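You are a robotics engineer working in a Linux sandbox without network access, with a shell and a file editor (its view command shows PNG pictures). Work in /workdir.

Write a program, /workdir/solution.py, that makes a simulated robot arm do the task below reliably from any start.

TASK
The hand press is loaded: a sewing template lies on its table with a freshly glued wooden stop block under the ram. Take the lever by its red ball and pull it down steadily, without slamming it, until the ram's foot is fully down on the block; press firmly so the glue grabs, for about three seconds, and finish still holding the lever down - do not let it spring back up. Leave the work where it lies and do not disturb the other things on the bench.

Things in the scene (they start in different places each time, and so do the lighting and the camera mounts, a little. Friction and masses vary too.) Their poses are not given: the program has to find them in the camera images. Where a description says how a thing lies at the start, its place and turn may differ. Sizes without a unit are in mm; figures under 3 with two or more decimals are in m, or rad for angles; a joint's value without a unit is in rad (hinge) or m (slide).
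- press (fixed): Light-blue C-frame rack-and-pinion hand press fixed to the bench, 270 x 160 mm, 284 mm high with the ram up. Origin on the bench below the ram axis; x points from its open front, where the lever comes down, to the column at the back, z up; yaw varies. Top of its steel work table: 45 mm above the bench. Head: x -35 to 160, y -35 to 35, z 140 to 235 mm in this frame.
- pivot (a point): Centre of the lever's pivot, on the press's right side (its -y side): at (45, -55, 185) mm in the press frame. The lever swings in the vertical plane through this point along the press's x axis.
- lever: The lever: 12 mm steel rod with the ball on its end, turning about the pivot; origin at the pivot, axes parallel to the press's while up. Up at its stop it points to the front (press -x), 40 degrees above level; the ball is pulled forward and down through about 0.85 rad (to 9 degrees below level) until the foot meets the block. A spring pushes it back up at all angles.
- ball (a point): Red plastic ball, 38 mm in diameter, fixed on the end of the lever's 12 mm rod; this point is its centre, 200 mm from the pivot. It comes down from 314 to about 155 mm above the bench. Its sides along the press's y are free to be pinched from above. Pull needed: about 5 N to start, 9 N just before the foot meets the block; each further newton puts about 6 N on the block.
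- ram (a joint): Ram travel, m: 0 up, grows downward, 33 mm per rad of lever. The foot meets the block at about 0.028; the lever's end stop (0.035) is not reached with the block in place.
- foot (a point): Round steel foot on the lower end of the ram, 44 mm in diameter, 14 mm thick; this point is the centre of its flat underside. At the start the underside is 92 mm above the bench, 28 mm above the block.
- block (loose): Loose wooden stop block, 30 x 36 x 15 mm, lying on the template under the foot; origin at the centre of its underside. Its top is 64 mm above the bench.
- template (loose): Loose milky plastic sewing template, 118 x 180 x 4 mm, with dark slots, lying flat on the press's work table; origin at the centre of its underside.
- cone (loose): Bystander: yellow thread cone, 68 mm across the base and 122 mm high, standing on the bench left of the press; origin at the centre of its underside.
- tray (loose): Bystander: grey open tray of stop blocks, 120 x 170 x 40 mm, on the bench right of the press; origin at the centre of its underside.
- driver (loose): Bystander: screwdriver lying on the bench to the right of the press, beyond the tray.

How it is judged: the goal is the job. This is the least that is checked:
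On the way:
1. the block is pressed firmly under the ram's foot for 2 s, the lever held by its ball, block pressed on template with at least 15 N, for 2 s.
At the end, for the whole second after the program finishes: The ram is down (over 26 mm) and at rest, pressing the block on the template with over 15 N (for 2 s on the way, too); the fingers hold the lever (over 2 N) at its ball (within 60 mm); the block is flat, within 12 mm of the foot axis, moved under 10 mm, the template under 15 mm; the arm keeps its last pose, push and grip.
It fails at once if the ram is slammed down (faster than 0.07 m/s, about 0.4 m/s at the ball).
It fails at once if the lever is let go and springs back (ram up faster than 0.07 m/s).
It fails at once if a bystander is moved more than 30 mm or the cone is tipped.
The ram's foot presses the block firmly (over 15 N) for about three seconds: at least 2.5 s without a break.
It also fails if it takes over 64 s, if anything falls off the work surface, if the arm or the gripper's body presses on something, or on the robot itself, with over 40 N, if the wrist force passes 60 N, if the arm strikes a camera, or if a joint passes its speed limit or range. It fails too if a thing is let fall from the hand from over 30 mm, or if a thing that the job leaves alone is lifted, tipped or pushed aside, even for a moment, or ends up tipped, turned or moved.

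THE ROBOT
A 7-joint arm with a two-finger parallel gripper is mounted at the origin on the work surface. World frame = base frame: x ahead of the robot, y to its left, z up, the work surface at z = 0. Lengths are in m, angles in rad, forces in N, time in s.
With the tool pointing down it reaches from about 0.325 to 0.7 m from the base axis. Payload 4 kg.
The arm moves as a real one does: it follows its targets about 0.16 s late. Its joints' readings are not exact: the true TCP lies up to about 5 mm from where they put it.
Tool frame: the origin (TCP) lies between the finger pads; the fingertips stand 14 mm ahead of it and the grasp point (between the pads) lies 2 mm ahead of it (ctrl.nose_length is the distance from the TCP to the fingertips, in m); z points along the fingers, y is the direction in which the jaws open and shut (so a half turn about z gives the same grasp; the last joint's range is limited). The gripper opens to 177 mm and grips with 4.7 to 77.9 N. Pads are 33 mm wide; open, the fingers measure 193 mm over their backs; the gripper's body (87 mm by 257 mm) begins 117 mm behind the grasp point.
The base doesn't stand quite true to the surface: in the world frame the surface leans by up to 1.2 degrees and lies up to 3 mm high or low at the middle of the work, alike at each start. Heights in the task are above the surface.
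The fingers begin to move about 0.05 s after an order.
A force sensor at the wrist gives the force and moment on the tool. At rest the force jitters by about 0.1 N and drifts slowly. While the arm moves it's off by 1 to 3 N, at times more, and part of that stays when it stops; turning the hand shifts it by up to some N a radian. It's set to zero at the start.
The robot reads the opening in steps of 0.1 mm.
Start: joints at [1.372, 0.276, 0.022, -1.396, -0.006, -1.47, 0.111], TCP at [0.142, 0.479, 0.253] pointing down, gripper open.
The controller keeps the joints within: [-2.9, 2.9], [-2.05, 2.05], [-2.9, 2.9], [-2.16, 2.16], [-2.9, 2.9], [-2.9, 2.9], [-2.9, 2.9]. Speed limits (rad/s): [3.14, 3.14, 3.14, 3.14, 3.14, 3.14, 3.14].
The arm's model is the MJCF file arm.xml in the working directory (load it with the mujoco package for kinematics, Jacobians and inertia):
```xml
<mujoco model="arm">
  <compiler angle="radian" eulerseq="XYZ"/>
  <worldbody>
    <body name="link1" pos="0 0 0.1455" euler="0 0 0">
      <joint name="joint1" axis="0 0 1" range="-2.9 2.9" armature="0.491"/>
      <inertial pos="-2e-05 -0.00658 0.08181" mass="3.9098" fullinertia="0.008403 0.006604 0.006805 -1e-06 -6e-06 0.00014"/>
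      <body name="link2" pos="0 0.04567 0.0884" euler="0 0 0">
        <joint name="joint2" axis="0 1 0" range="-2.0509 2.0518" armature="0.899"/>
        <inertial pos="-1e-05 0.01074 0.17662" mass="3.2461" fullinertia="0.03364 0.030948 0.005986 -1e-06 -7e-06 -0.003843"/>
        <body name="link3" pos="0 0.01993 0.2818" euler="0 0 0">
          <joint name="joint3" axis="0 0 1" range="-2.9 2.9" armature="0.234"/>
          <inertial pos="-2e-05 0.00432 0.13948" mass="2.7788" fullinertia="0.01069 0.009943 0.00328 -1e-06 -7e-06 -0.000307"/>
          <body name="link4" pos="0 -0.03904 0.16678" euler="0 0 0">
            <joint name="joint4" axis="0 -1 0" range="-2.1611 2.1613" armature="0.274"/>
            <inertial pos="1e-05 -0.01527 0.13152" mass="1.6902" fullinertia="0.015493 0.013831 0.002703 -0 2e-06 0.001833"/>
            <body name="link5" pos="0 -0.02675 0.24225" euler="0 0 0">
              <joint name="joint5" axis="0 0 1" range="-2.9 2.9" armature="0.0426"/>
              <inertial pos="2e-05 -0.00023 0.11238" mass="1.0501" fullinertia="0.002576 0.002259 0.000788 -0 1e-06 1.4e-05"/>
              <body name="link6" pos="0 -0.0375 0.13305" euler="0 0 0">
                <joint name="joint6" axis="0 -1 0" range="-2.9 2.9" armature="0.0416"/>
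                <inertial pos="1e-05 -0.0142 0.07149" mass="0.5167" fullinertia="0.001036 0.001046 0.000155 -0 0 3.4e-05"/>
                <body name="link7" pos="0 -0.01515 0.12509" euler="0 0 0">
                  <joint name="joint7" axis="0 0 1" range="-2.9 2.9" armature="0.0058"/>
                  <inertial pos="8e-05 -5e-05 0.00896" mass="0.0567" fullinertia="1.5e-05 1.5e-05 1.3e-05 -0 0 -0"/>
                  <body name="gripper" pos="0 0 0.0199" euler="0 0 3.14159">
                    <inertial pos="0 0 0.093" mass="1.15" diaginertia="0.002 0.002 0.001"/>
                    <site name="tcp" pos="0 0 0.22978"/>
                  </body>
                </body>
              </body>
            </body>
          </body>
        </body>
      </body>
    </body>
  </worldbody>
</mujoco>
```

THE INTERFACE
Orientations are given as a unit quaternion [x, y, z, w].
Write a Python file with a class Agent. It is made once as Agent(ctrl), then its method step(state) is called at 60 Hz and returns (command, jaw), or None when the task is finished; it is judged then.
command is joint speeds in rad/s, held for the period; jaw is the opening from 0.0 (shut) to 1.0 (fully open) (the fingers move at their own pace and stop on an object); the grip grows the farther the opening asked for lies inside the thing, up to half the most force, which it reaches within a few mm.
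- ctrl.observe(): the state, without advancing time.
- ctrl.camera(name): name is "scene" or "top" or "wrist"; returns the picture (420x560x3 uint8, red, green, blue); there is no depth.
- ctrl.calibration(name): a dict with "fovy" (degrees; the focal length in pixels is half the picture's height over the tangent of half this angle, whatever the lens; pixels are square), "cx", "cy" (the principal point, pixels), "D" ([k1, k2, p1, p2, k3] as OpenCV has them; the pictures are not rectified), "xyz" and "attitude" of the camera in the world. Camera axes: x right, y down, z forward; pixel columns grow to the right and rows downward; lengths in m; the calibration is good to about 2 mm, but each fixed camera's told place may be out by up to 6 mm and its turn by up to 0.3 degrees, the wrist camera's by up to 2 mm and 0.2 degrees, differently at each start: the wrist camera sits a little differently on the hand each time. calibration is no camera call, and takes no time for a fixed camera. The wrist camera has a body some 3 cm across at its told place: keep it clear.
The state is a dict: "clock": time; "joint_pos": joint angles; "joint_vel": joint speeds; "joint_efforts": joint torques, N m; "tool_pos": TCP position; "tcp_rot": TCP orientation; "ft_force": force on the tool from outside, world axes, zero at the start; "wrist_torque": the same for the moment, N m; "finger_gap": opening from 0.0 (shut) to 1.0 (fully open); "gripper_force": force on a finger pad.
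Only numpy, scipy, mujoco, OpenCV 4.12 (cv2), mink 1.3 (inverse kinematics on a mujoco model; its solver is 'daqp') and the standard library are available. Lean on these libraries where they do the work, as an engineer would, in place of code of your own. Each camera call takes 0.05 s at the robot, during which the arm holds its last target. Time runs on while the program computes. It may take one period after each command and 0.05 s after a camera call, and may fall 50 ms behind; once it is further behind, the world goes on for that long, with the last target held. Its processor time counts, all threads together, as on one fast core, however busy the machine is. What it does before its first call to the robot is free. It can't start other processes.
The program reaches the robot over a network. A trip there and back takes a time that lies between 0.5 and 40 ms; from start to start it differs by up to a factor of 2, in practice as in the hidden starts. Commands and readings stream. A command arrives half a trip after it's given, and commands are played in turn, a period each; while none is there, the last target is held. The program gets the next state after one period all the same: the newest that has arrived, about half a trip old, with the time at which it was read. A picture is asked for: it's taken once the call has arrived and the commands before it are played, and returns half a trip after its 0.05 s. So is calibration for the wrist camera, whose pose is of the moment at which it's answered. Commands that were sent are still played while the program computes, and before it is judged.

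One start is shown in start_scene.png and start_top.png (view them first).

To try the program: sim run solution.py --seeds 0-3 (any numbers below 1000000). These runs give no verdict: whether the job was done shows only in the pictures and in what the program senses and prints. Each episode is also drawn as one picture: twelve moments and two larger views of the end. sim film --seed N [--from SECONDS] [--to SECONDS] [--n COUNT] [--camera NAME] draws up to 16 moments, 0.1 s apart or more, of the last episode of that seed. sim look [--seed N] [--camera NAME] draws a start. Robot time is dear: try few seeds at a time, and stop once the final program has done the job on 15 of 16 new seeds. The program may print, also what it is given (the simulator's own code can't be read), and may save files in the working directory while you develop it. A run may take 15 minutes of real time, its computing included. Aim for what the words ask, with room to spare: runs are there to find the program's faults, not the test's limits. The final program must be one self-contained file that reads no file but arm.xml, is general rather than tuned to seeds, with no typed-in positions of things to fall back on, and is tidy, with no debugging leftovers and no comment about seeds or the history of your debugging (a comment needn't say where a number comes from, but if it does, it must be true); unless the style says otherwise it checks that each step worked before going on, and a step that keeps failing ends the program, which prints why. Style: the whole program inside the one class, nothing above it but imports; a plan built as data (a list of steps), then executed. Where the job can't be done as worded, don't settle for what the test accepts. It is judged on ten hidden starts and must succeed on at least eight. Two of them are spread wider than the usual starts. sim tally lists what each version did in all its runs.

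View /workdir/start_scene.png

View /workdir/start_top.png

```bash
cd /workdir; ls -la; sim --help; sim run --help; sim look --help; sim film --help; nproc; python -V
```

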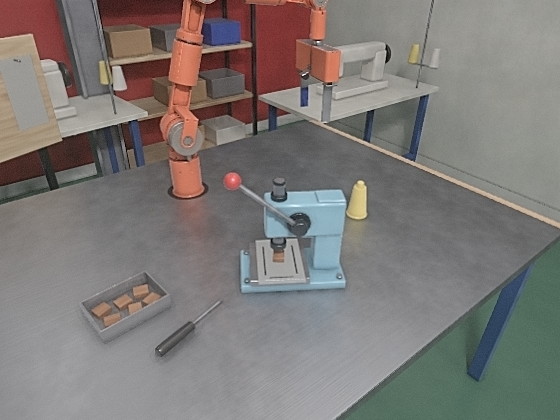

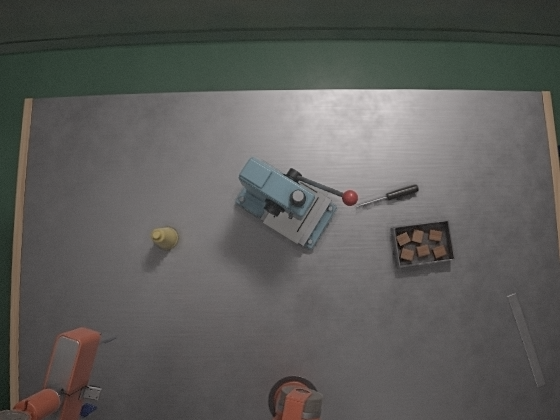

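```text
total 620
drwxr-xr-x  3 agent agent   4096 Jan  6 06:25 .
drwxr-xr-x 23 root  root    4096 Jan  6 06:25 ..
-rw-r--r--  1 agent agent   2416 Jan  1  1970 arm.xml
drwxr-xr-x  2 agent agent   4096 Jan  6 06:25 pics
-rw-r--r--  1 agent agent 336721 Jan  1  1970 start_scene.png
-rw-r--r--  1 agent agent 274992 Jan  1  1970 start_top.png
usage: sim [-h] {run,look,film,tally} ...

positional arguments:
  {run,look,film,tally}

options:
  -h, --help            show this help message and exit
usage: sim run [-h] [--seeds SEEDS] [--film] program

positional arguments:
  program

options:
  -h, --help     show this help message and exit
  --seeds SEEDS
  --film
usage: sim look [-h] [--seed SEED] [--camera CAMERA]

options:
  -h, --help       show this help message and exit
  --seed SEED
  --camera CAMERA
usage: sim film [-h] [--seed SEED] [--from START] [--to STOP] [--n N]
                [--camera CAMERA]

options:
  -h, --help       show this help message and exit
  --seed SEED
  --from START
  --to STOP
  --n N
  --camera CAMERA
4
Python 3.13.15
```

```bash
cd /workdir; for s in 0 1 2 3 4 5 6 7; do sim look --seed $s; done; sim look --seed 0 --camera wrist; ls pics
```

```text
picture: /workdir/pics/look_1.png
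picture: /workdir/pics/look_2.png
picture: /workdir/pics/look_3.png
picture: /workdir/pics/look_4.png
picture: /workdir/pics/look_5.png
picture: /workdir/pics/look_6.png
picture: /workdir/pics/look_7.png
picture: /workdir/pics/look_8.png
picture: /workdir/pics/look_9.png
look_1.png
look_2.png
look_3.png
look_4.png
look_5.png
look_6.png
look_7.png
look_8.png
look_9.png
```

```bash
cd /workdir; python -c "
import cv2,numpy as np
I=[cv2.imread(f'pics/look_{i}.png') for i in range(1,10)]
print([i.shape for i in I])
cv2.imwrite('pics/m.png',np.vstack([np.hstack(I[3*r:3*r+3]) for r in range(3)]))"
```

View /workdir/pics/m.png

```text
[(420, 560, 3), (420, 560, 3), (420, 560, 3), (420, 560, 3), (420, 560, 3), (420, 560, 3), (420, 560, 3), (420, 560, 3), (420, 560, 3)]
```

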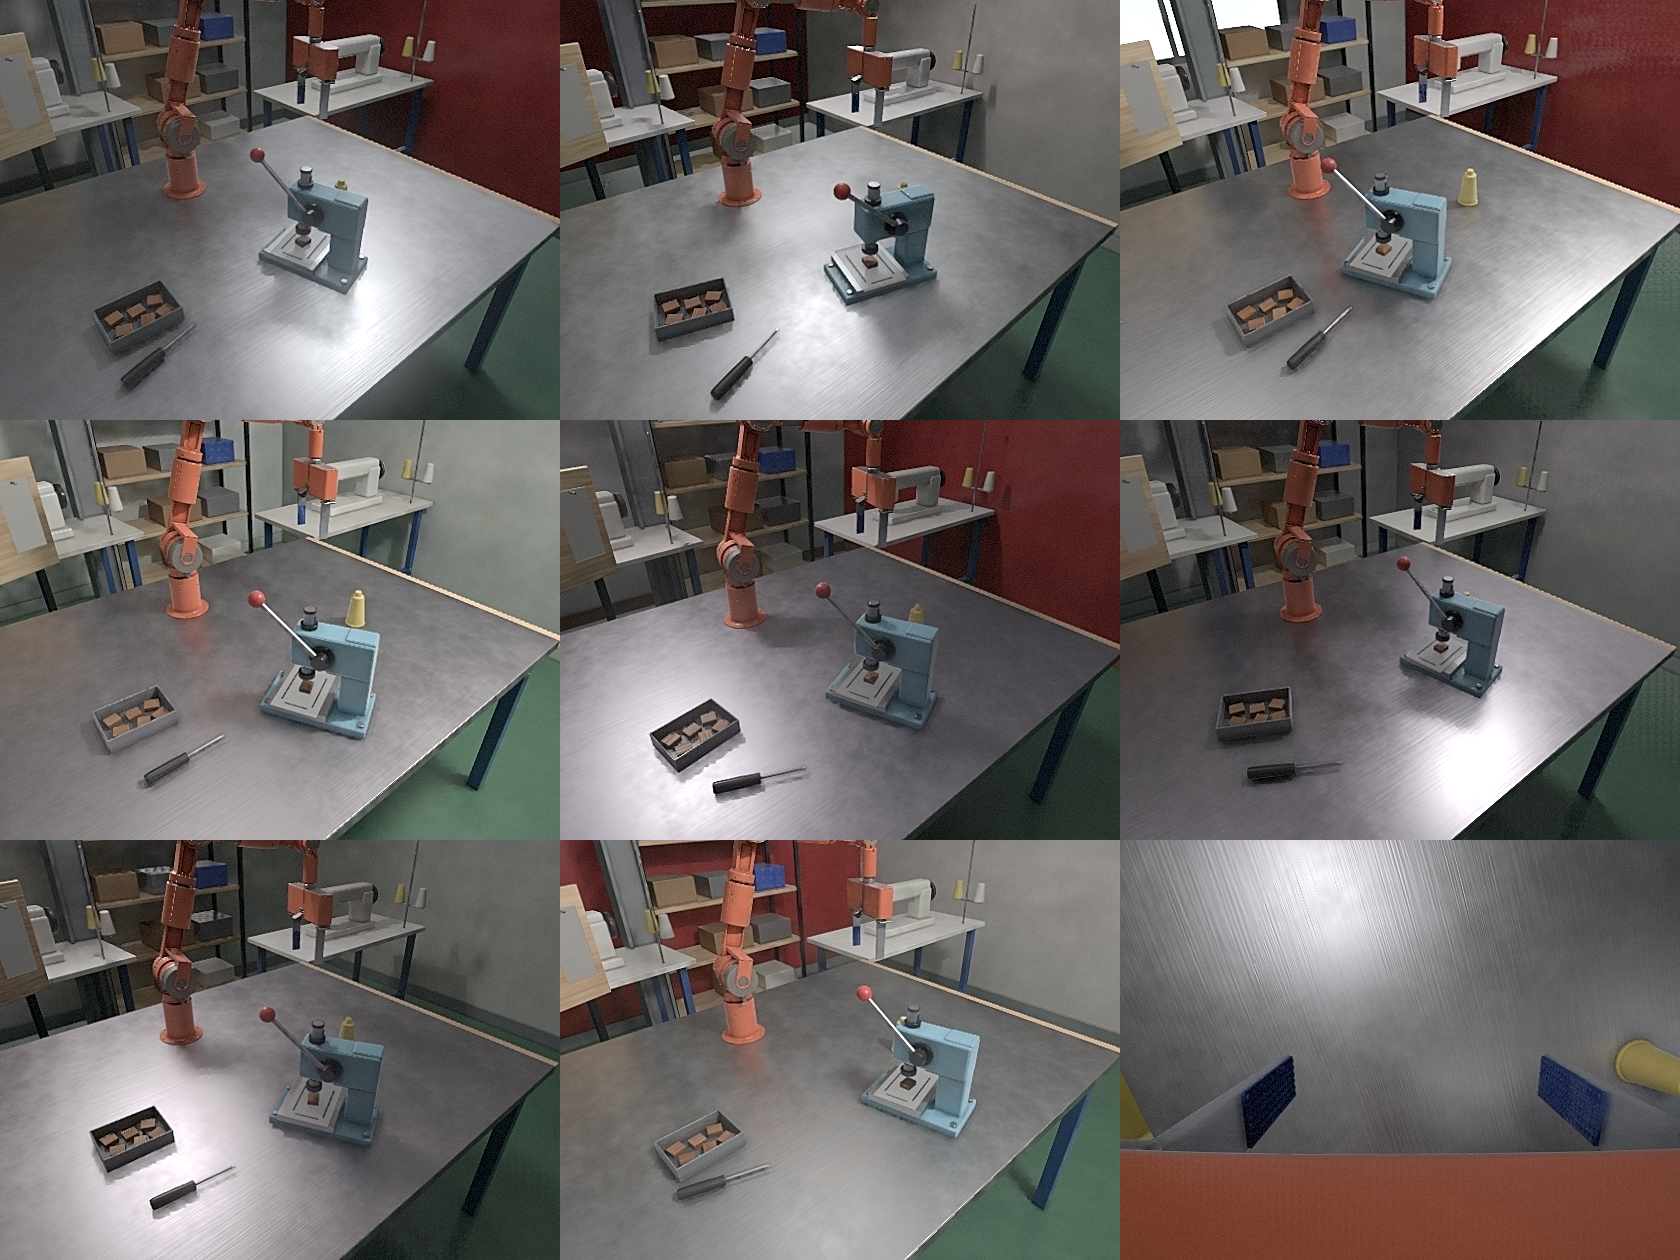

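```bash
cd /workdir; mkdir -p data; cat > probe.py <<'E'
import numpy as np, pickle, time, glob
class Agent:
    def __init__(s,c):
        d={'state':c.observe(),'nose':c.nose_length}
        for n in('top','scene','wrist'):
            d[n]=(c.camera(n),c.calibration(n))
        pickle.dump(d,open('data/p%d.pkl'%time.time_ns(),'wb'))
        print(d['state'],{n:d[n][1] for n in('top','scene','wrist')})
    def step(s,st): return None
E
sim run probe.py --seeds 0-7 | cut -c1-2500 | head -60; ls data
```

```text
seed 0: ran (1.47 s)
  peaks (forces smoothed over 0.04 s; joint_speed as a share of its limit): {'wrist_N': 0.32, 'joint_speed': 0.0}
  printed:
    {'clock': 0.0, 'joint_pos': array([ 1.37384232,  0.27571883,  0.0262018 , -1.39630902, -0.00608611,
           -1.46777247,  0.11142201]), 'joint_vel': array([-7.26327773e-04, -1.94564842e-03,  7.49868871e-05,  4.29648736e-04,
            6.43420324e-03,  5.51203110e-03,  7.82380718e-04]), 'joint_efforts': array([-4.37382002e-01, -2.92179103e+01, -1.17205249e+00,  1.53785092e+01,
           -1.62130403e+00, -1.60582551e-02,  6.24270740e-03]), 'tool_pos': array([0.13953317, 0.48108775, 0.25234915]), 'tcp_rot': array([ 7.99626125e-01,  6.00497196e-01,  3.16588457e-04, -1.03829351e-03]), 'ft_force': array([0., 0., 0.]), 'wrist_torque': array([-0.00143347, -0.00092722, -0.00215617]), 'gripper_force': 0.0, 'finger_gap': 0.9997406989853438} {'top': {'fovy': 50.135495444637314, 'cx': 287.61149408725805, 'cy': 208.6172996422729, 'D': array([-0.12359531,  0.        ,  0.        ,  0.        ,  0.        ]), 'xyz': array([ 0.37557826, -0.02382191,  1.32166362]), 'attitude': array([-0.70244383,  0.70807599, -0.04800794,  0.05381728])}, 'scene': {'fovy': 54.763459670784556, 'cx': 273.9486619500106, 'cy': 208.21269436561118, 'D': array([-0.0200623,  0.       ,  0.       ,  0.       ,  0.       ]), 'xyz': array([ 1.22016751, -0.55296821,  0.73533628]), 'attitude': array([ 0.78597571,  0.38103081, -0.20991536, -0.43930997])},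 'wrist': {'fovy': 66.20700708802384, 'cx': 280.41418464542727, 'cy': 201.80038349001745, 'D': array([-0.05729073,  0.        ,  0.        ,  0.        ,  0.        ]), 'xyz': array([0.14865591, 0.55259557, 0.46248043]), 'attitude': array([ 0.9845066 , -0.13976265, -0.01540487,  0.10476563])}}
seed 1: ran (1.46 s)
  peaks (forces smoothed over 0.04 s; joint_speed as a share of its limit): {'wrist_N': 0.32, 'joint_speed': 0.0}
  printed:
    {'clock': 0.0, 'joint_pos': array([ 1.37387772,  0.27575127,  0.02615243, -1.39634426, -0.00607611,
           -1.46767883,  0.11135203]), 'joint_vel': array([-0.00026248, -0.00076765,  0.00612673,  0.00317373,  0.00683237,
            0.00310432,  0.00169114]), 'joint_efforts': array([-4.36443725e-01, -2.92109286e+01, -1.16869614e+00,  1.53868201e+01,
           -1.61508484e+00, -1.33768033e-02,  6.13339316e-03]), 'tool_pos': array([0.13953798, 0.4811045 , 0.25232078]), 'tcp_rot': array([ 7.99608993e-01,  6.00519989e-01,  3.26857713e-04, -1.04610706e-03]), 'ft_force': array([0., 0., 0.]), 'wrist_torque': array([ 0.00212773, -0.00486815,  0.00144029]), 'gripper_force': 0.0, 'finger_gap': 0.9997406989853438} {'top': {'fovy': 50.135495444637314, 'cx': 287.61149408725805, 'cy': 208.6172996422729, 'D': array([-0.12359531,  0.        ,  0.        ,  0.        ,  0.        ]), 'xyz': array([ 0.35829951, -0.01347558,  1.34302095]), 'attitude': array([-0.6975388 ,  0.71244195, -0.04939701,  0.05853232])}, 'scene': {'fovy': 54.763459670784556, 'cx': 273.9486619500106, 'cy': 208.21269436561118, 'D': array([-0.0200623,  0.       ,  0.       ,  0.       ,  0.       ]), 'xyz': array([ 1.22254835, -0.5739713 ,  0.69670777]), 'attitude': array([ 0.78107103,  0.37015735, -0.21015446, -0.45688805])}, 'wrist': {'fovy': 66.20700708802384, 'cx': 280.41418464542727, 'cy': 201.80038349001745, 'D': array([-0.05729073,  0.        ,  0.        ,  0.        ,  0.        ]), 'xyz': array([0.14865626, 0.55259542, 0.4624805 ]), 'attitude': array([ 0.9845066 ,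 -0.13976265, -0.01540487,  0.10476563])}}
seed 2: ran (1.47 s)
  peaks (forces smoothed over 0.04 s; joint_speed as a share of its limit): {'wrist_N': 0.32, 'joint_speed': 0.0}
  printed:
    {'clock': 0.0, 'joint_pos': array([ 1.37392537,  0.27575248,  0.02617519, -1.39631232, -0.00611462,
           -1.46765043,  0.11137563]), 'joint_vel': array([ 0.00442298,  0.00049793,  0.00460288, -0.00188283,  0.0064408 ,
            0.00148583,  0.00071063]), 'joint_efforts': array([-4.37507954e-01, -2.92173370e+01, -1.17913080e+00,  1.53784330e+01,
           -1.61939132e+00, -1.55844189e-02, -1.30907661e-03]), 'tool_pos': array([0.13952324, 0.48113682, 0.25233347]), 'tcp_rot': array([ 7.99594065e-01,  6.00539831e-01,  3.59394527e-04, -1.05476399e-03]), 'ft_force': array([0., 0., 0.]), 'wrist_torque': array([ 0.00053586,  0.00279563, -0.0015226 ]), 'gripper_force': 0.0, 'finger_gap': 0.9997406989853438} {'top': {'fovy': 50.135495444637314, 'cx': 287.61149408725805, 'cy': 208.6172996422729, 'D': array([-0.12359531,  0.        ,  0.        ,  0.        ,  0.        ]), 'xyz': array([0.3697861 , 0.00342279, 1.34838812]), 'attitude': array([ 0.71072824, -0.69951762,  0.05775384, -0.04695709])}, 'scene': {'fovy': 54.763459670784556, 'cx': 273.9486619500106, 'cy': 208.21269436561118, 'D': array([-0.0200623,  0.       ,  0.       ,  0.       ,  0.       ]), 'xyz': array([ 1.23932259, -0.54665875,  0.72096594]), 'attitude': array([ 0.78616464,  0.3788517 , -0.22144376, -0.43517721])}, 'wrist': {'fovy': 66.20700708802384, 'cx': 280.41418464542727, 'cy': 201.80038349001745, 'D': array([-0.05729073,  0.        ,  0.        ,  0.        ,  0.        ]), 'xyz': array([0.14864184, 0.55260027, 0.46248173]), 'attitude': array([ 0.98450874, -0.13974852, -0.01540965,  0.10476372])}}
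seed 3: ran (1.46 s)
  peaks (forces smoothed over 0.04 s; joint_speed as a share of its limit): {'wrist_N': 0.32, 'joint_speed': 0.0}
  printed:
    {'clock': 0.0, 'joint_pos': array([ 1.37389104,  0.27574612,  0.02613984, -1.39631634, -0.00602846,
           -1.46769748,  0.11138679]), 'joint_vel': array([ 0.00276725,  0.00112396,  0.002076  , -0.00114429,  0.00490404,
           -0.0012334 ,  0.00029698]), 'joint_efforts': array([-4.30419736e-01, -2.92143556e+01, -1.17548575e+00,  1.53720570e+01,
           -1.61957283e+00, -1.15320802e-02,  7.59049833e-03]), 'tool_pos': array([0.13952046, 0.48111102, 0.25233168]), 'tcp_rot': array([ 7.99620562e-01,  6.00504552e-01,  3.17029180e-04, -1.06697334e-03]), 'ft_force': array([0., 0., 0.]), 'wrist_torque': array([-0.0014161 , -0.00196863, -0.00301038]), 'gripper_force': 0.0, 'finger_gap': 0.9997406989853438} {'top': {'fovy': 50.135495444637314, 'cx': 287.61149408725805, 'cy': 208.6172996422729, 'D': array([-0.12359531,  0.        ,  0.        ,  0.        ,  0.        ]), 'xyz': array([ 0.38282387, -0.01338347,  1.34897957]), 'attitude': array([ 0.71357559, -0.69801886,  0.03486324, -0.04862211])}, 'scene': {'fovy': 54.763459670784556, 'cx': 273.9486619500106, 'cy': 208.21269436561118, 'D': array([-0.0200623,  0.       ,  0.       ,  0.       ,  0.       ]), 'xyz': array([ 1.23855924, -0.56211225,  0.72208431]), 'attitude': array([ 0.78534832,  0.38046547, -0.21477694, -0.43857143])}, 'wrist': {'fovy': 66.20700708802384, 'cx': 280.41418464542727, 'cy': 201.80038349001745, 'D': array([-0.05729073,  0.        ,  0.        ,  0.        ,  0.        ]), 'xyz': array([0.14865664, 0.55259521, 0.46248037]), 'attitude': array([ 0.9845066 , -0.13976265, -0.01540487,  0.10476563])}}
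seed 4: ran (1.46 s)
  peaks (forces smoothed over 0.04 s; joint_speed as a share of its limit): {'wrist_N': 0.32, 'joint_speed': 0.0}
  printed:
    {'clock': 0.0, 'joint_pos': array([ 1.37388607,  0.27575276,  0.0261652 , -1.39628796, -0.00606872,
           -1.4676999 ,  0.11130997]), 'joint_vel': array([ 1.52854522e-03, -2.04055328e-03,  1.24574034e-03,  1.17773824e-03,
            6.12058858e-03,  6.12045757e-05,  2.88751429e-04]), 'joint_efforts': array([-4.35002459e-01, -2.92229873e+01, -1.17803708e+00,  1.53797134e+01,
           -1.62274888e+00, -6.39318744e-03, -3.00038620e-03]), 'tool_pos': array([0.13952833, 0.48112368, 0.25234032]), 'tcp_rot': array([ 7.99590486e-01,  6.00544598e-01,  3.35471079e-04, -1.06164222e-03]), 'ft_force': array([0., 0., 0.]), 'wrist_torque': array([ 0.00559153, -0.00401607,  0.00600467]), 'gripper_force': 0.0, 'finger_gap': 0.9997406989853438} {'top': {'fovy': 50.135495444637314, 'cx': 287.61149408725805, 'cy': 208.6172996422729, 'D': array([-0.12359531,  0.        ,  0.        ,  0.        ,  0.        ]), 'xyz': array([ 0.35939108, -0.02661382,  1.34625836]), 'attitude': array([ 0.70836152, -0.70148101,  0.04572602, -0.06369835])}, 'scene': {'fovy': 54.763459670784556, 'cx': 273.9486619500106, 'cy': 208.21269436561118, 'D': array([-0.0200623,  0.       ,  0.       ,  0.       ,  0.       ]), 'xyz': array([ 1.2361283 , -0.5370271 ,  0.72201826]), 'attitude': array([ 0.77882795,  0.37992953, -0.22303845, -0.44646884])}, 'wrist': {'fovy': 66.20700708802384, 'cx': 280.41418464542727, 'cy': 201.80038349001745, 'D': array([-0.05729073,  0.        ,  0.        ,  0.        ,  0.        ]), 'xyz': array([0.14865574, 0.55259564, 0.46248042]), 'attitude': array([ 0.9845066 , -0.13976265, -0.01540487,  0.10476563])}}
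seed 5: ran (1.46 s)
  peaks (forces smoothed over 0.04 s; joint_speed as a share of its limit): {'wrist_N': 0.32, 'joint_speed': 0.0}
  printed:
    {'clock': 0.0, 'joint_pos': array([ 1.37389371,  0.27571523,  0.02615599, -1.39637033, -0.006062  ,
           -1.46774438,  0.11129924]), 'joint_vel': array([ 0.00088984, -0.00344371,  0.00366654,  0.0003802 ,  0.00630221,
           -0.003304  , -0.00155032]), 'joint_efforts': array([-4.32090421e-01, -2.92246830e+01, -1.17163826e+00,  1.53688434e+01,
           -1.62400874e+00, -1.73183062e-02,  9.09182290e-03]), 'tool_pos': array([0.13951728, 0.48107281, 0.25232813]), 'tcp_rot': array([ 7.99587695e-01,  6.00548385e-01,  3.01820560e-04, -1.03218354e-03]), 'ft_force': array([0., 0., 0.]), 'wrist_torque': array([-0.00047255,  0.00126486,  0.00202759]), 'gripper_force': 0.0, 'finger_gap': 0.9997406989853438} {'top': {'fovy': 50.135495444637314, 'cx': 287.61149408725805, 'cy': 208.6172996422729, 'D': array([-0.12359531,  0.        ,  0.        ,  0.        ,  0.        ]), 'xyz': array([ 0.36815712, -0.00153725,  1.33410336]), 'attitude': array([-0.69987414,  0.71083188, -0.05200168,  0.04679791])}, 'scene': {'fovy': 54.763459670784556, 'cx': 273.9486619500106, 'cy': 208.21269436561118, 'D': array([-0.0200623,  0.       ,  0.       ,  0.       ,  0.       ]), 'xyz': array([ 1.22634674, -0.56502133,  0.72101356]), 'attitude': array([ 0.78167044,  0.38054424, -0.20649364, -0.44892959])}, 'wrist': {'fovy': 66.20700708802384, 'cx': 280.41418464542727, 'cy': 201.80038349001745, 'D': array([-0.05729073,  0.        ,  0.        ,  0.        ,  0.        ]), 'xyz': array([0.14865804, 0.5525948 , 0.46248124]), 'attitude': array([ 0.9845066 , -0.13976265, -0.01540487,  0.10476563])}}
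seed 6: ran (1.47 s)
  peaks (forces smoothed over 0.04 s; joint_speed as a share of its limit): {'wrist_N': 0.32, 'joint_speed': 0.0}
  printed:
    {'clock': 0.0, 'joint_pos': array([ 1.37383914,  0.27570941,  0.02615471, -1.39633153, -0.00612639,
           -1.46765654,  0.11136049]), 'joint_vel': array([ 0.00265476, -0.00228887,  0.00168975,  0.00141236,  0.00554964,
           -0.00013259,  0.00058914]), 'joint_efforts': array([-4.29081661e-01, -2.92112904e+01, -1.17175453e+00,  1.53797616e+01,
           -1.62709377e+00, -1.20057059e-02,  1.25892468e-03]), 'tool_pos': array([0.13957624, 0.48110927, 0.25234899]), 'tcp_rot': array([ 7.99620921e-01,  6.00504067e-01,  3.72162526e-04, -1.05408589e-03]), 'ft_force': array([0., 0., 0.]), 'wrist_torque': array([0.00245996, 0.00089521, 0.00114095]), 'gripper_force': 0.0, 'finger_gap': 0.9997406989853438} {'top': {'fovy': 50.135495444637314, 'cx': 287.61149408725805, 'cy': 208.6172996422729, 'D': array([-0.12359531,  0.        ,  0.        ,  0.        ,  0.        ]), 'xyz': array([ 0.39534651, -0.02755771,  1.33594359]), 'attitude': array([ 0.70992428, -0.70135372,  0.04227398, -0.0482015 ])}, 'scene': {'fovy': 54.763459670784556, 'cx': 273.9486619500106, 'cy': 208.21269436561118, 'D': array([-0.0200623,  0.       ,  0.       ,  0.       ,  0.       ]), 'xyz': array([ 1.22174965, -0.5586868 ,  0.7277986 ]), 'attitude': array([ 0.78548164,  0.37553287, -0.20941266, -0.44512919])}, 'wrist': {'fovy': 66.20700708802384, 'cx': 280.41418464542727, 'cy': 201.80038349001745, 'D': array([-0.05729073,  0.        ,  0.        ,  0.        ,  0.        ]), 'xyz': array([0.14865627, 0.55259537, 0.46248033]), 'attitude': array([ 0.9845066 , -0.13976265, -0.01540487,  0.10476563])}}
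seed 7: ran (1.46 s)
  peaks (forces smoothed over 0.04 s; joint_speed as a share of its limit): {'wrist_N': 0.32, 'joint_speed': 0.0}
  printed:
    {'clock': 0.0, 'joint_pos': array([ 1.37385211,  0.27575397,  0.02614717, -1.39638393, -0.00606844,
           -1.46773292,  0.11135863]), 'joint_vel': array([ 0.00258924, -0.00035354,  0.00530501, -0.00138824,  0.00607291,
            0.00193755, -0.00089908]), 'joint_efforts': array([-4.23056300e-01, -2.92221781e+01, -1.18336613e+00,  1.53862224e+01,
           -1.62326222e+00, -2.35642660e-02,  6.75584564e-03]), 'tool_pos': array([0.13954347, 0.48106432, 0.25230431]), 'tcp_rot': array([ 7.99620365e-01,  6.00504918e-01,  2.89594640e-04, -1.01531611e-03]), 'ft_force': array([0., 0., 0.]), 'wrist_torque': array([-0.00300281,  0.00201094,  0.00544775]), 'gripper_force': 0.0, 'finger_gap': 0.9997406989853438} {'top': {'fovy': 50.135495444637314, 'cx': 287.61149408725805, 'cy': 208.6172996422729, 'D': array([-0.12359531,  0.        ,  0.        ,  0.        ,  0.        ]), 'xyz': array([ 0.35492417, -0.02273182,  1.32697281]), 'attitude': array([ 0.71451563, -0.69508838,  0.04652662, -0.064458  ])}, 'scene': {'fovy': 54.763459670784556, 'cx': 273.9486619500106, 'cy': 208.21269436561118, 'D': array([-0.0200623,  0.       ,  0.       ,  0.       ,  0.       ]), 'xyz': array([ 1.21399756, -0.56973241,  0.69618339]), 'attitude': array([ 0.78906934,  0.35982892, -0.21902414, -0.44712543])}, 'wrist': {'fovy': 66.20700708802384, 'cx': 280.41418464542727, 'cy': 201.80038349001745, 'D': array([-0.05729073,  0.        ,  0.        ,  0.        ,  0.        ]), 'xyz': array([0.14865584, 0.55259545, 0.46247987]), 'attitude': array([ 0.9845066 , -0.13976265, -0.01540487,  0.10476563])}}
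8 run
p1799216747717924600.pkl
p1799216747722722593.pkl
p1799216747745298009.pkl
p1799216747746791590.pkl
p1799216749736753094.pkl
p1799216749939544489.pkl
p1799216749953249739.pkl
p1799216749956275421.pkl
```

```bash
cd /workdir; python -c "
import cv2,numpy as np,pickle,glob
D=[pickle.load(open(f,'rb')) for f in sorted(glob.glob('data/p*'))]
I=[cv2.resize(d['top'][0][100:340,160:430,::-1],None,fx=2,fy=2,interpolation=cv2.INTER_CUBIC) for d in D]
cv2.imwrite('pics/m.png',np.vstack([np.hstack(I[4*r:4*r+4]) for r in range(2)]))
I=[cv2.resize(d['scene'][0][120:330,180:450,::-1],None,fx=2,fy=2,interpolation=cv2.INTER_CUBIC) for d in D]
cv2.imwrite('pics/m2.png',np.vstack([np.hstack(I[4*r:4*r+4]) for r in range(2)]))"
```

View /workdir/pics/m.png

View /workdir/pics/m2.png

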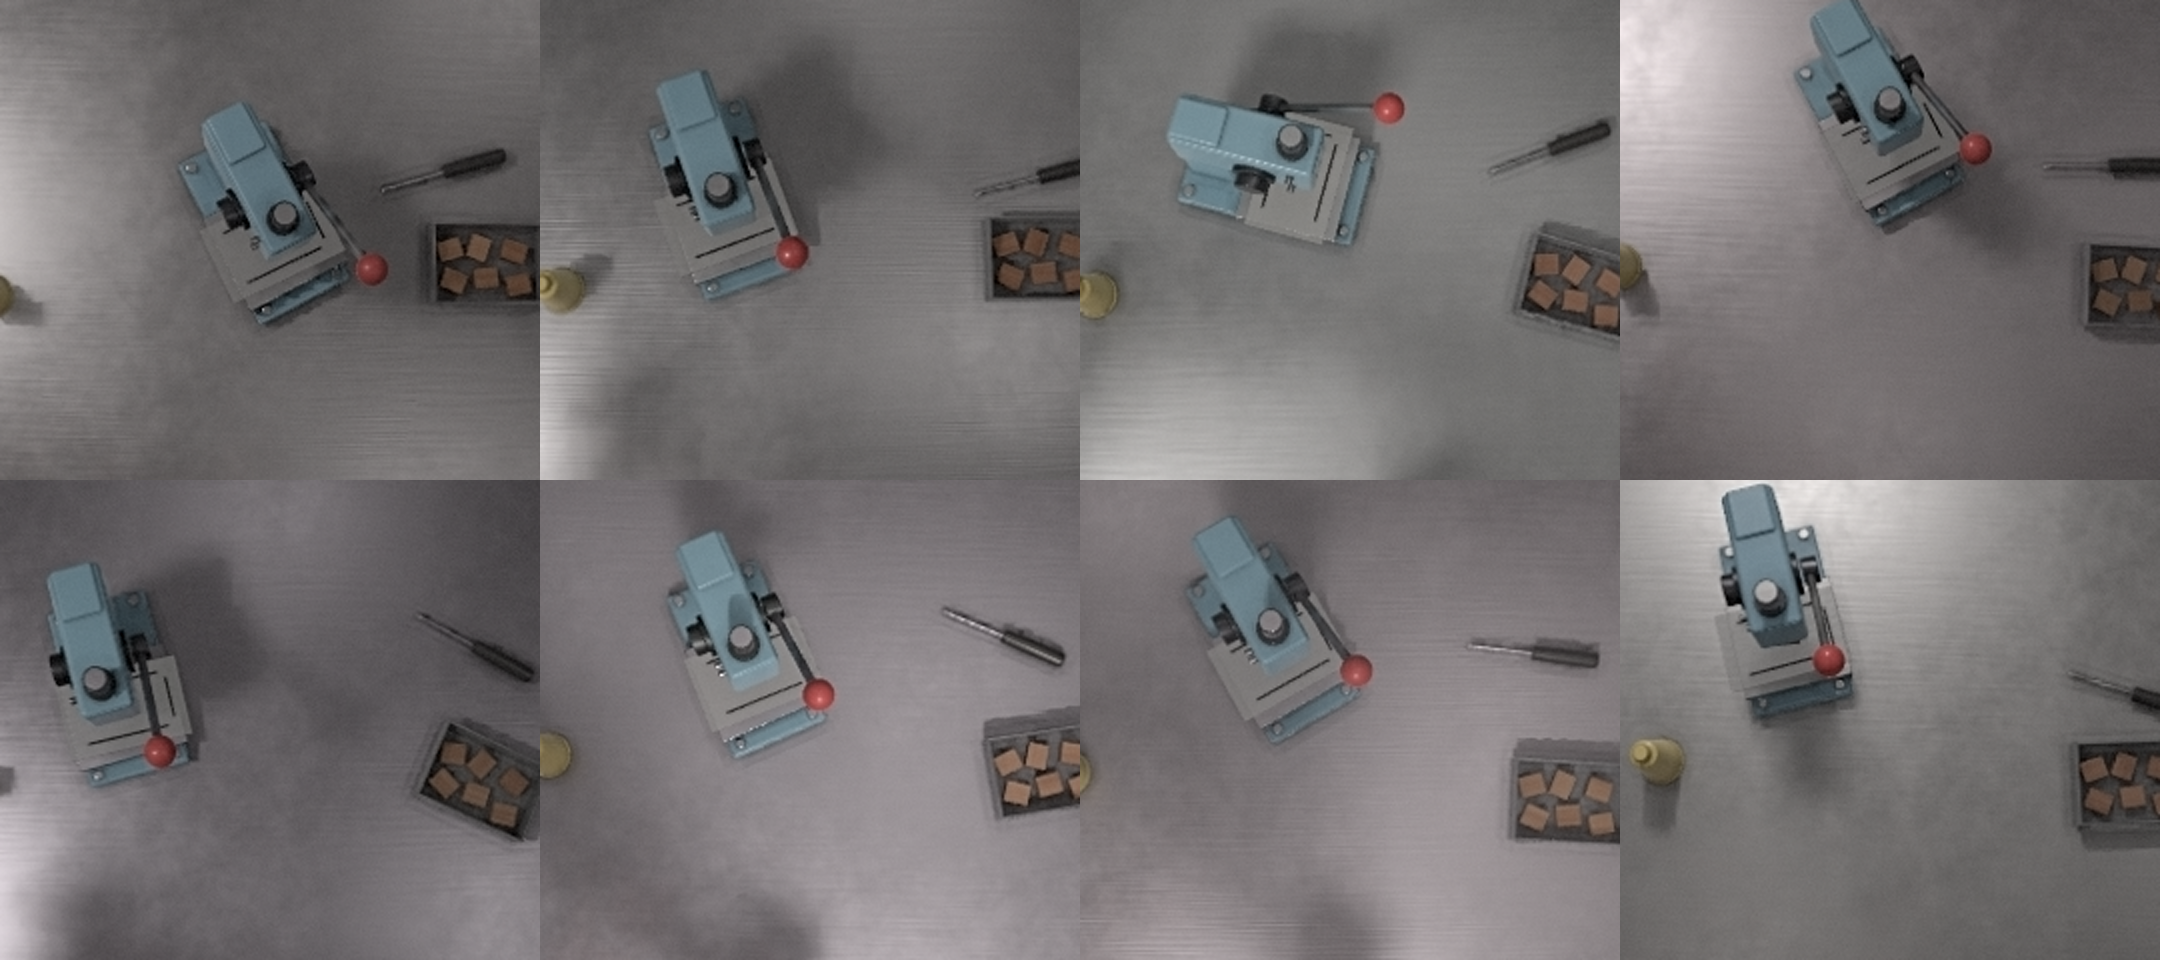

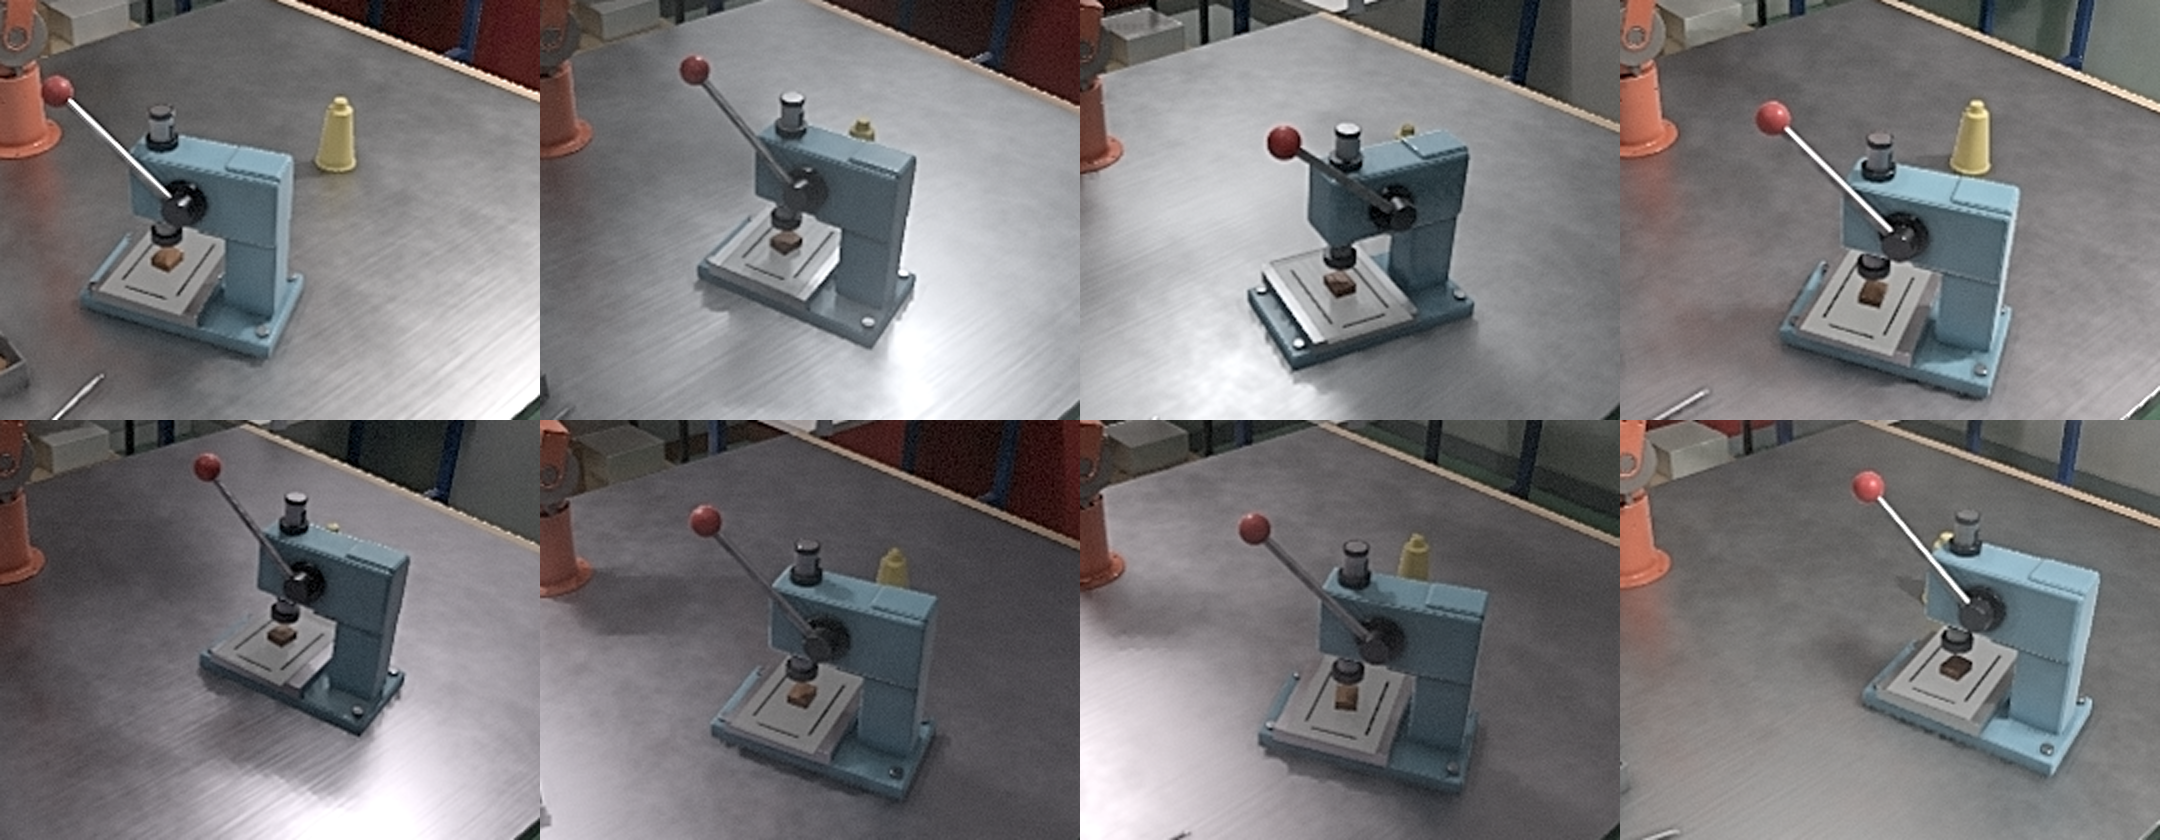

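```bash
cd /workdir; cat > t1.py <<'E'
import cv2,numpy as np,pickle,glob,time
from scipy.spatial.transform import Rotation as R
D=[pickle.load(open(f,'rb')) for f in sorted(glob.glob('data/p*'))]
def cam(c):
    f=210/np.tan(np.radians(c['fovy'])/2)
    return np.array([[f,0,c['cx']],[0,f,c['cy']],[0,0,1]]),c['D'],R.from_quat(c['attitude']).as_matrix(),c['xyz']
def proj(c,P):
    K,Dd,Rm,t=cam(c); return cv2.projectPoints((P-t)@Rm,np.zeros(3),np.zeros(3),K,Dd)[0][:,0]
def rays(c,uv):
    K,Dd,Rm,t=cam(c); n=cv2.undistortPoints(np.array(uv,float).reshape(-1,1,2),K,Dd)[:,0]
    r=np.c_[n,np.ones(len(n))]@Rm.T; return r/np.linalg.norm(r,axis=1)[:,None]
out=[];out2=[]
for d in D:
    im,c=d['top']; hsv=cv2.cvtColor(cv2.GaussianBlur(im,(3,3),0),cv2.COLOR_RGB2HSV)
    red=(((hsv[...,0]<5)|(hsv[...,0]>170))&(hsv[...,1]>100)&(hsv[...,2]>40)).astype(np.uint8)
    blue=((hsv[...,0]>85)&(hsv[...,0]<112)&(hsv[...,1]>45)&(hsv[...,2]>35)).astype(np.uint8)
    n,l,st,ce=cv2.connectedComponentsWithStats(red)
    cs=[i for i in range(1,n) if st[i,4]>60]
    i=max(cs,key=lambda i:st[i,4]); r=rays(c,ce[i])[0]; b=c['xyz']+r*(.3136-c['xyz'][2])/r[2]
    G=np.array([[x,y,.235] for x in np.linspace(-.035,.16,40) for y in np.linspace(-.035,.035,15)])-[.045-.1532,-.055,.3136]
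    ys=np.radians(np.arange(-180,180,.5));sc=[]
    for y in ys:
        uv=proj(c,b+R.from_euler('z',y).apply(G)).astype(np.float32)
        sc.append(cv2.remap(blue.astype(np.float32),uv[None,:,0],uv[None,:,1],cv2.INTER_LINEAR).mean())
    sc=np.array(sc);k=sc.argmax(); y=ys[k]
    end=b+R.from_euler('z',y).apply([-.0445,0,-.16])
    print([st[i,4] for i in cs],b.round(3),np.hypot(*b[:2]).round(3),np.hypot(*end[:2]).round(3),np.degrees(y).round(1),sc[k].round(2),np.degrees(ys[sc>sc[k]-.03][[0,-1]]), np.median(hsv[l==i],0))
    for nm,o,sl in(('top',out,(100,340,160,430)),('scene',out2,(120,330,180,450))):
        im,c=d[nm]; v=im.copy()
        if nm=='top': v[blue>0,2]=200
        v=cv2.resize(v,None,fx=2,fy=2)
        C=np.array([[-.035,-.035,.235],[.16,-.035,.235],[.16,.035,.235],[-.035,.035,.235],[.045,-.055,.185],[-.1082,-.055,.3136]])-[.045-.1532,-.055,.3136]
        uv=(proj(c,b+R.from_euler('z',y).apply(C))*2+.5).round().astype(np.int32)
        cv2.polylines(v,[uv[:4]],True,(255,255,0));cv2.polylines(v,[uv[4:]],False,(0,255,0))
        o.append(v[2*sl[0]:2*sl[1],2*sl[2]:2*sl[3],::-1])
cv2.imwrite('pics/m.png',np.vstack([np.hstack(o[4*r:4*r+4]) for o in(out,out2) for r in range(2)]))
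E
python t1.py
```

View /workdir/pics/m.png

```text
[np.int32(171), np.int32(153), np.int32(115)] [ 0.467 -0.147  0.314] 0.489 0.46 30.0 0.78 [28. 31.] [  0. 132. 105.]
[np.int32(178), np.int32(192)] [0.075 0.536 0.314] 0.542 0.55 -180.0 0.0 [-180.   179.5] [  4. 111.  79.]
[np.int32(161)] [ 0.648 -0.067  0.314] 0.651 0.647 76.5 0.76 [75. 79.] [  1. 133. 148.]
[np.int32(171), np.int32(274)] [0.049 0.526 0.314] 0.528 0.534 -180.0 0.0 [-180.   179.5] [  4. 113.  67.]
[np.int32(172), np.int32(1036), np.int32(95)] [0.137 0.51  0.314] 0.528 0.542 -180.0 0.0 [-180.   179.5] [  4. 113.  74.]
[np.int32(169), np.int32(135)] [ 0.525 -0.025  0.314] 0.526 0.487 24.5 0.75 [22.5 27. ] [  0. 131. 152.]
[np.int32(145)] [ 0.559 -0.041  0.314] 0.561 0.525 31.5 0.72 [29.5 34. ] [  0. 118. 141.]
[np.int32(169)] [0.558 0.061 0.314] 0.561 0.517 15.5 0.63 [13.5 17.5] [  0. 138. 124.]
```

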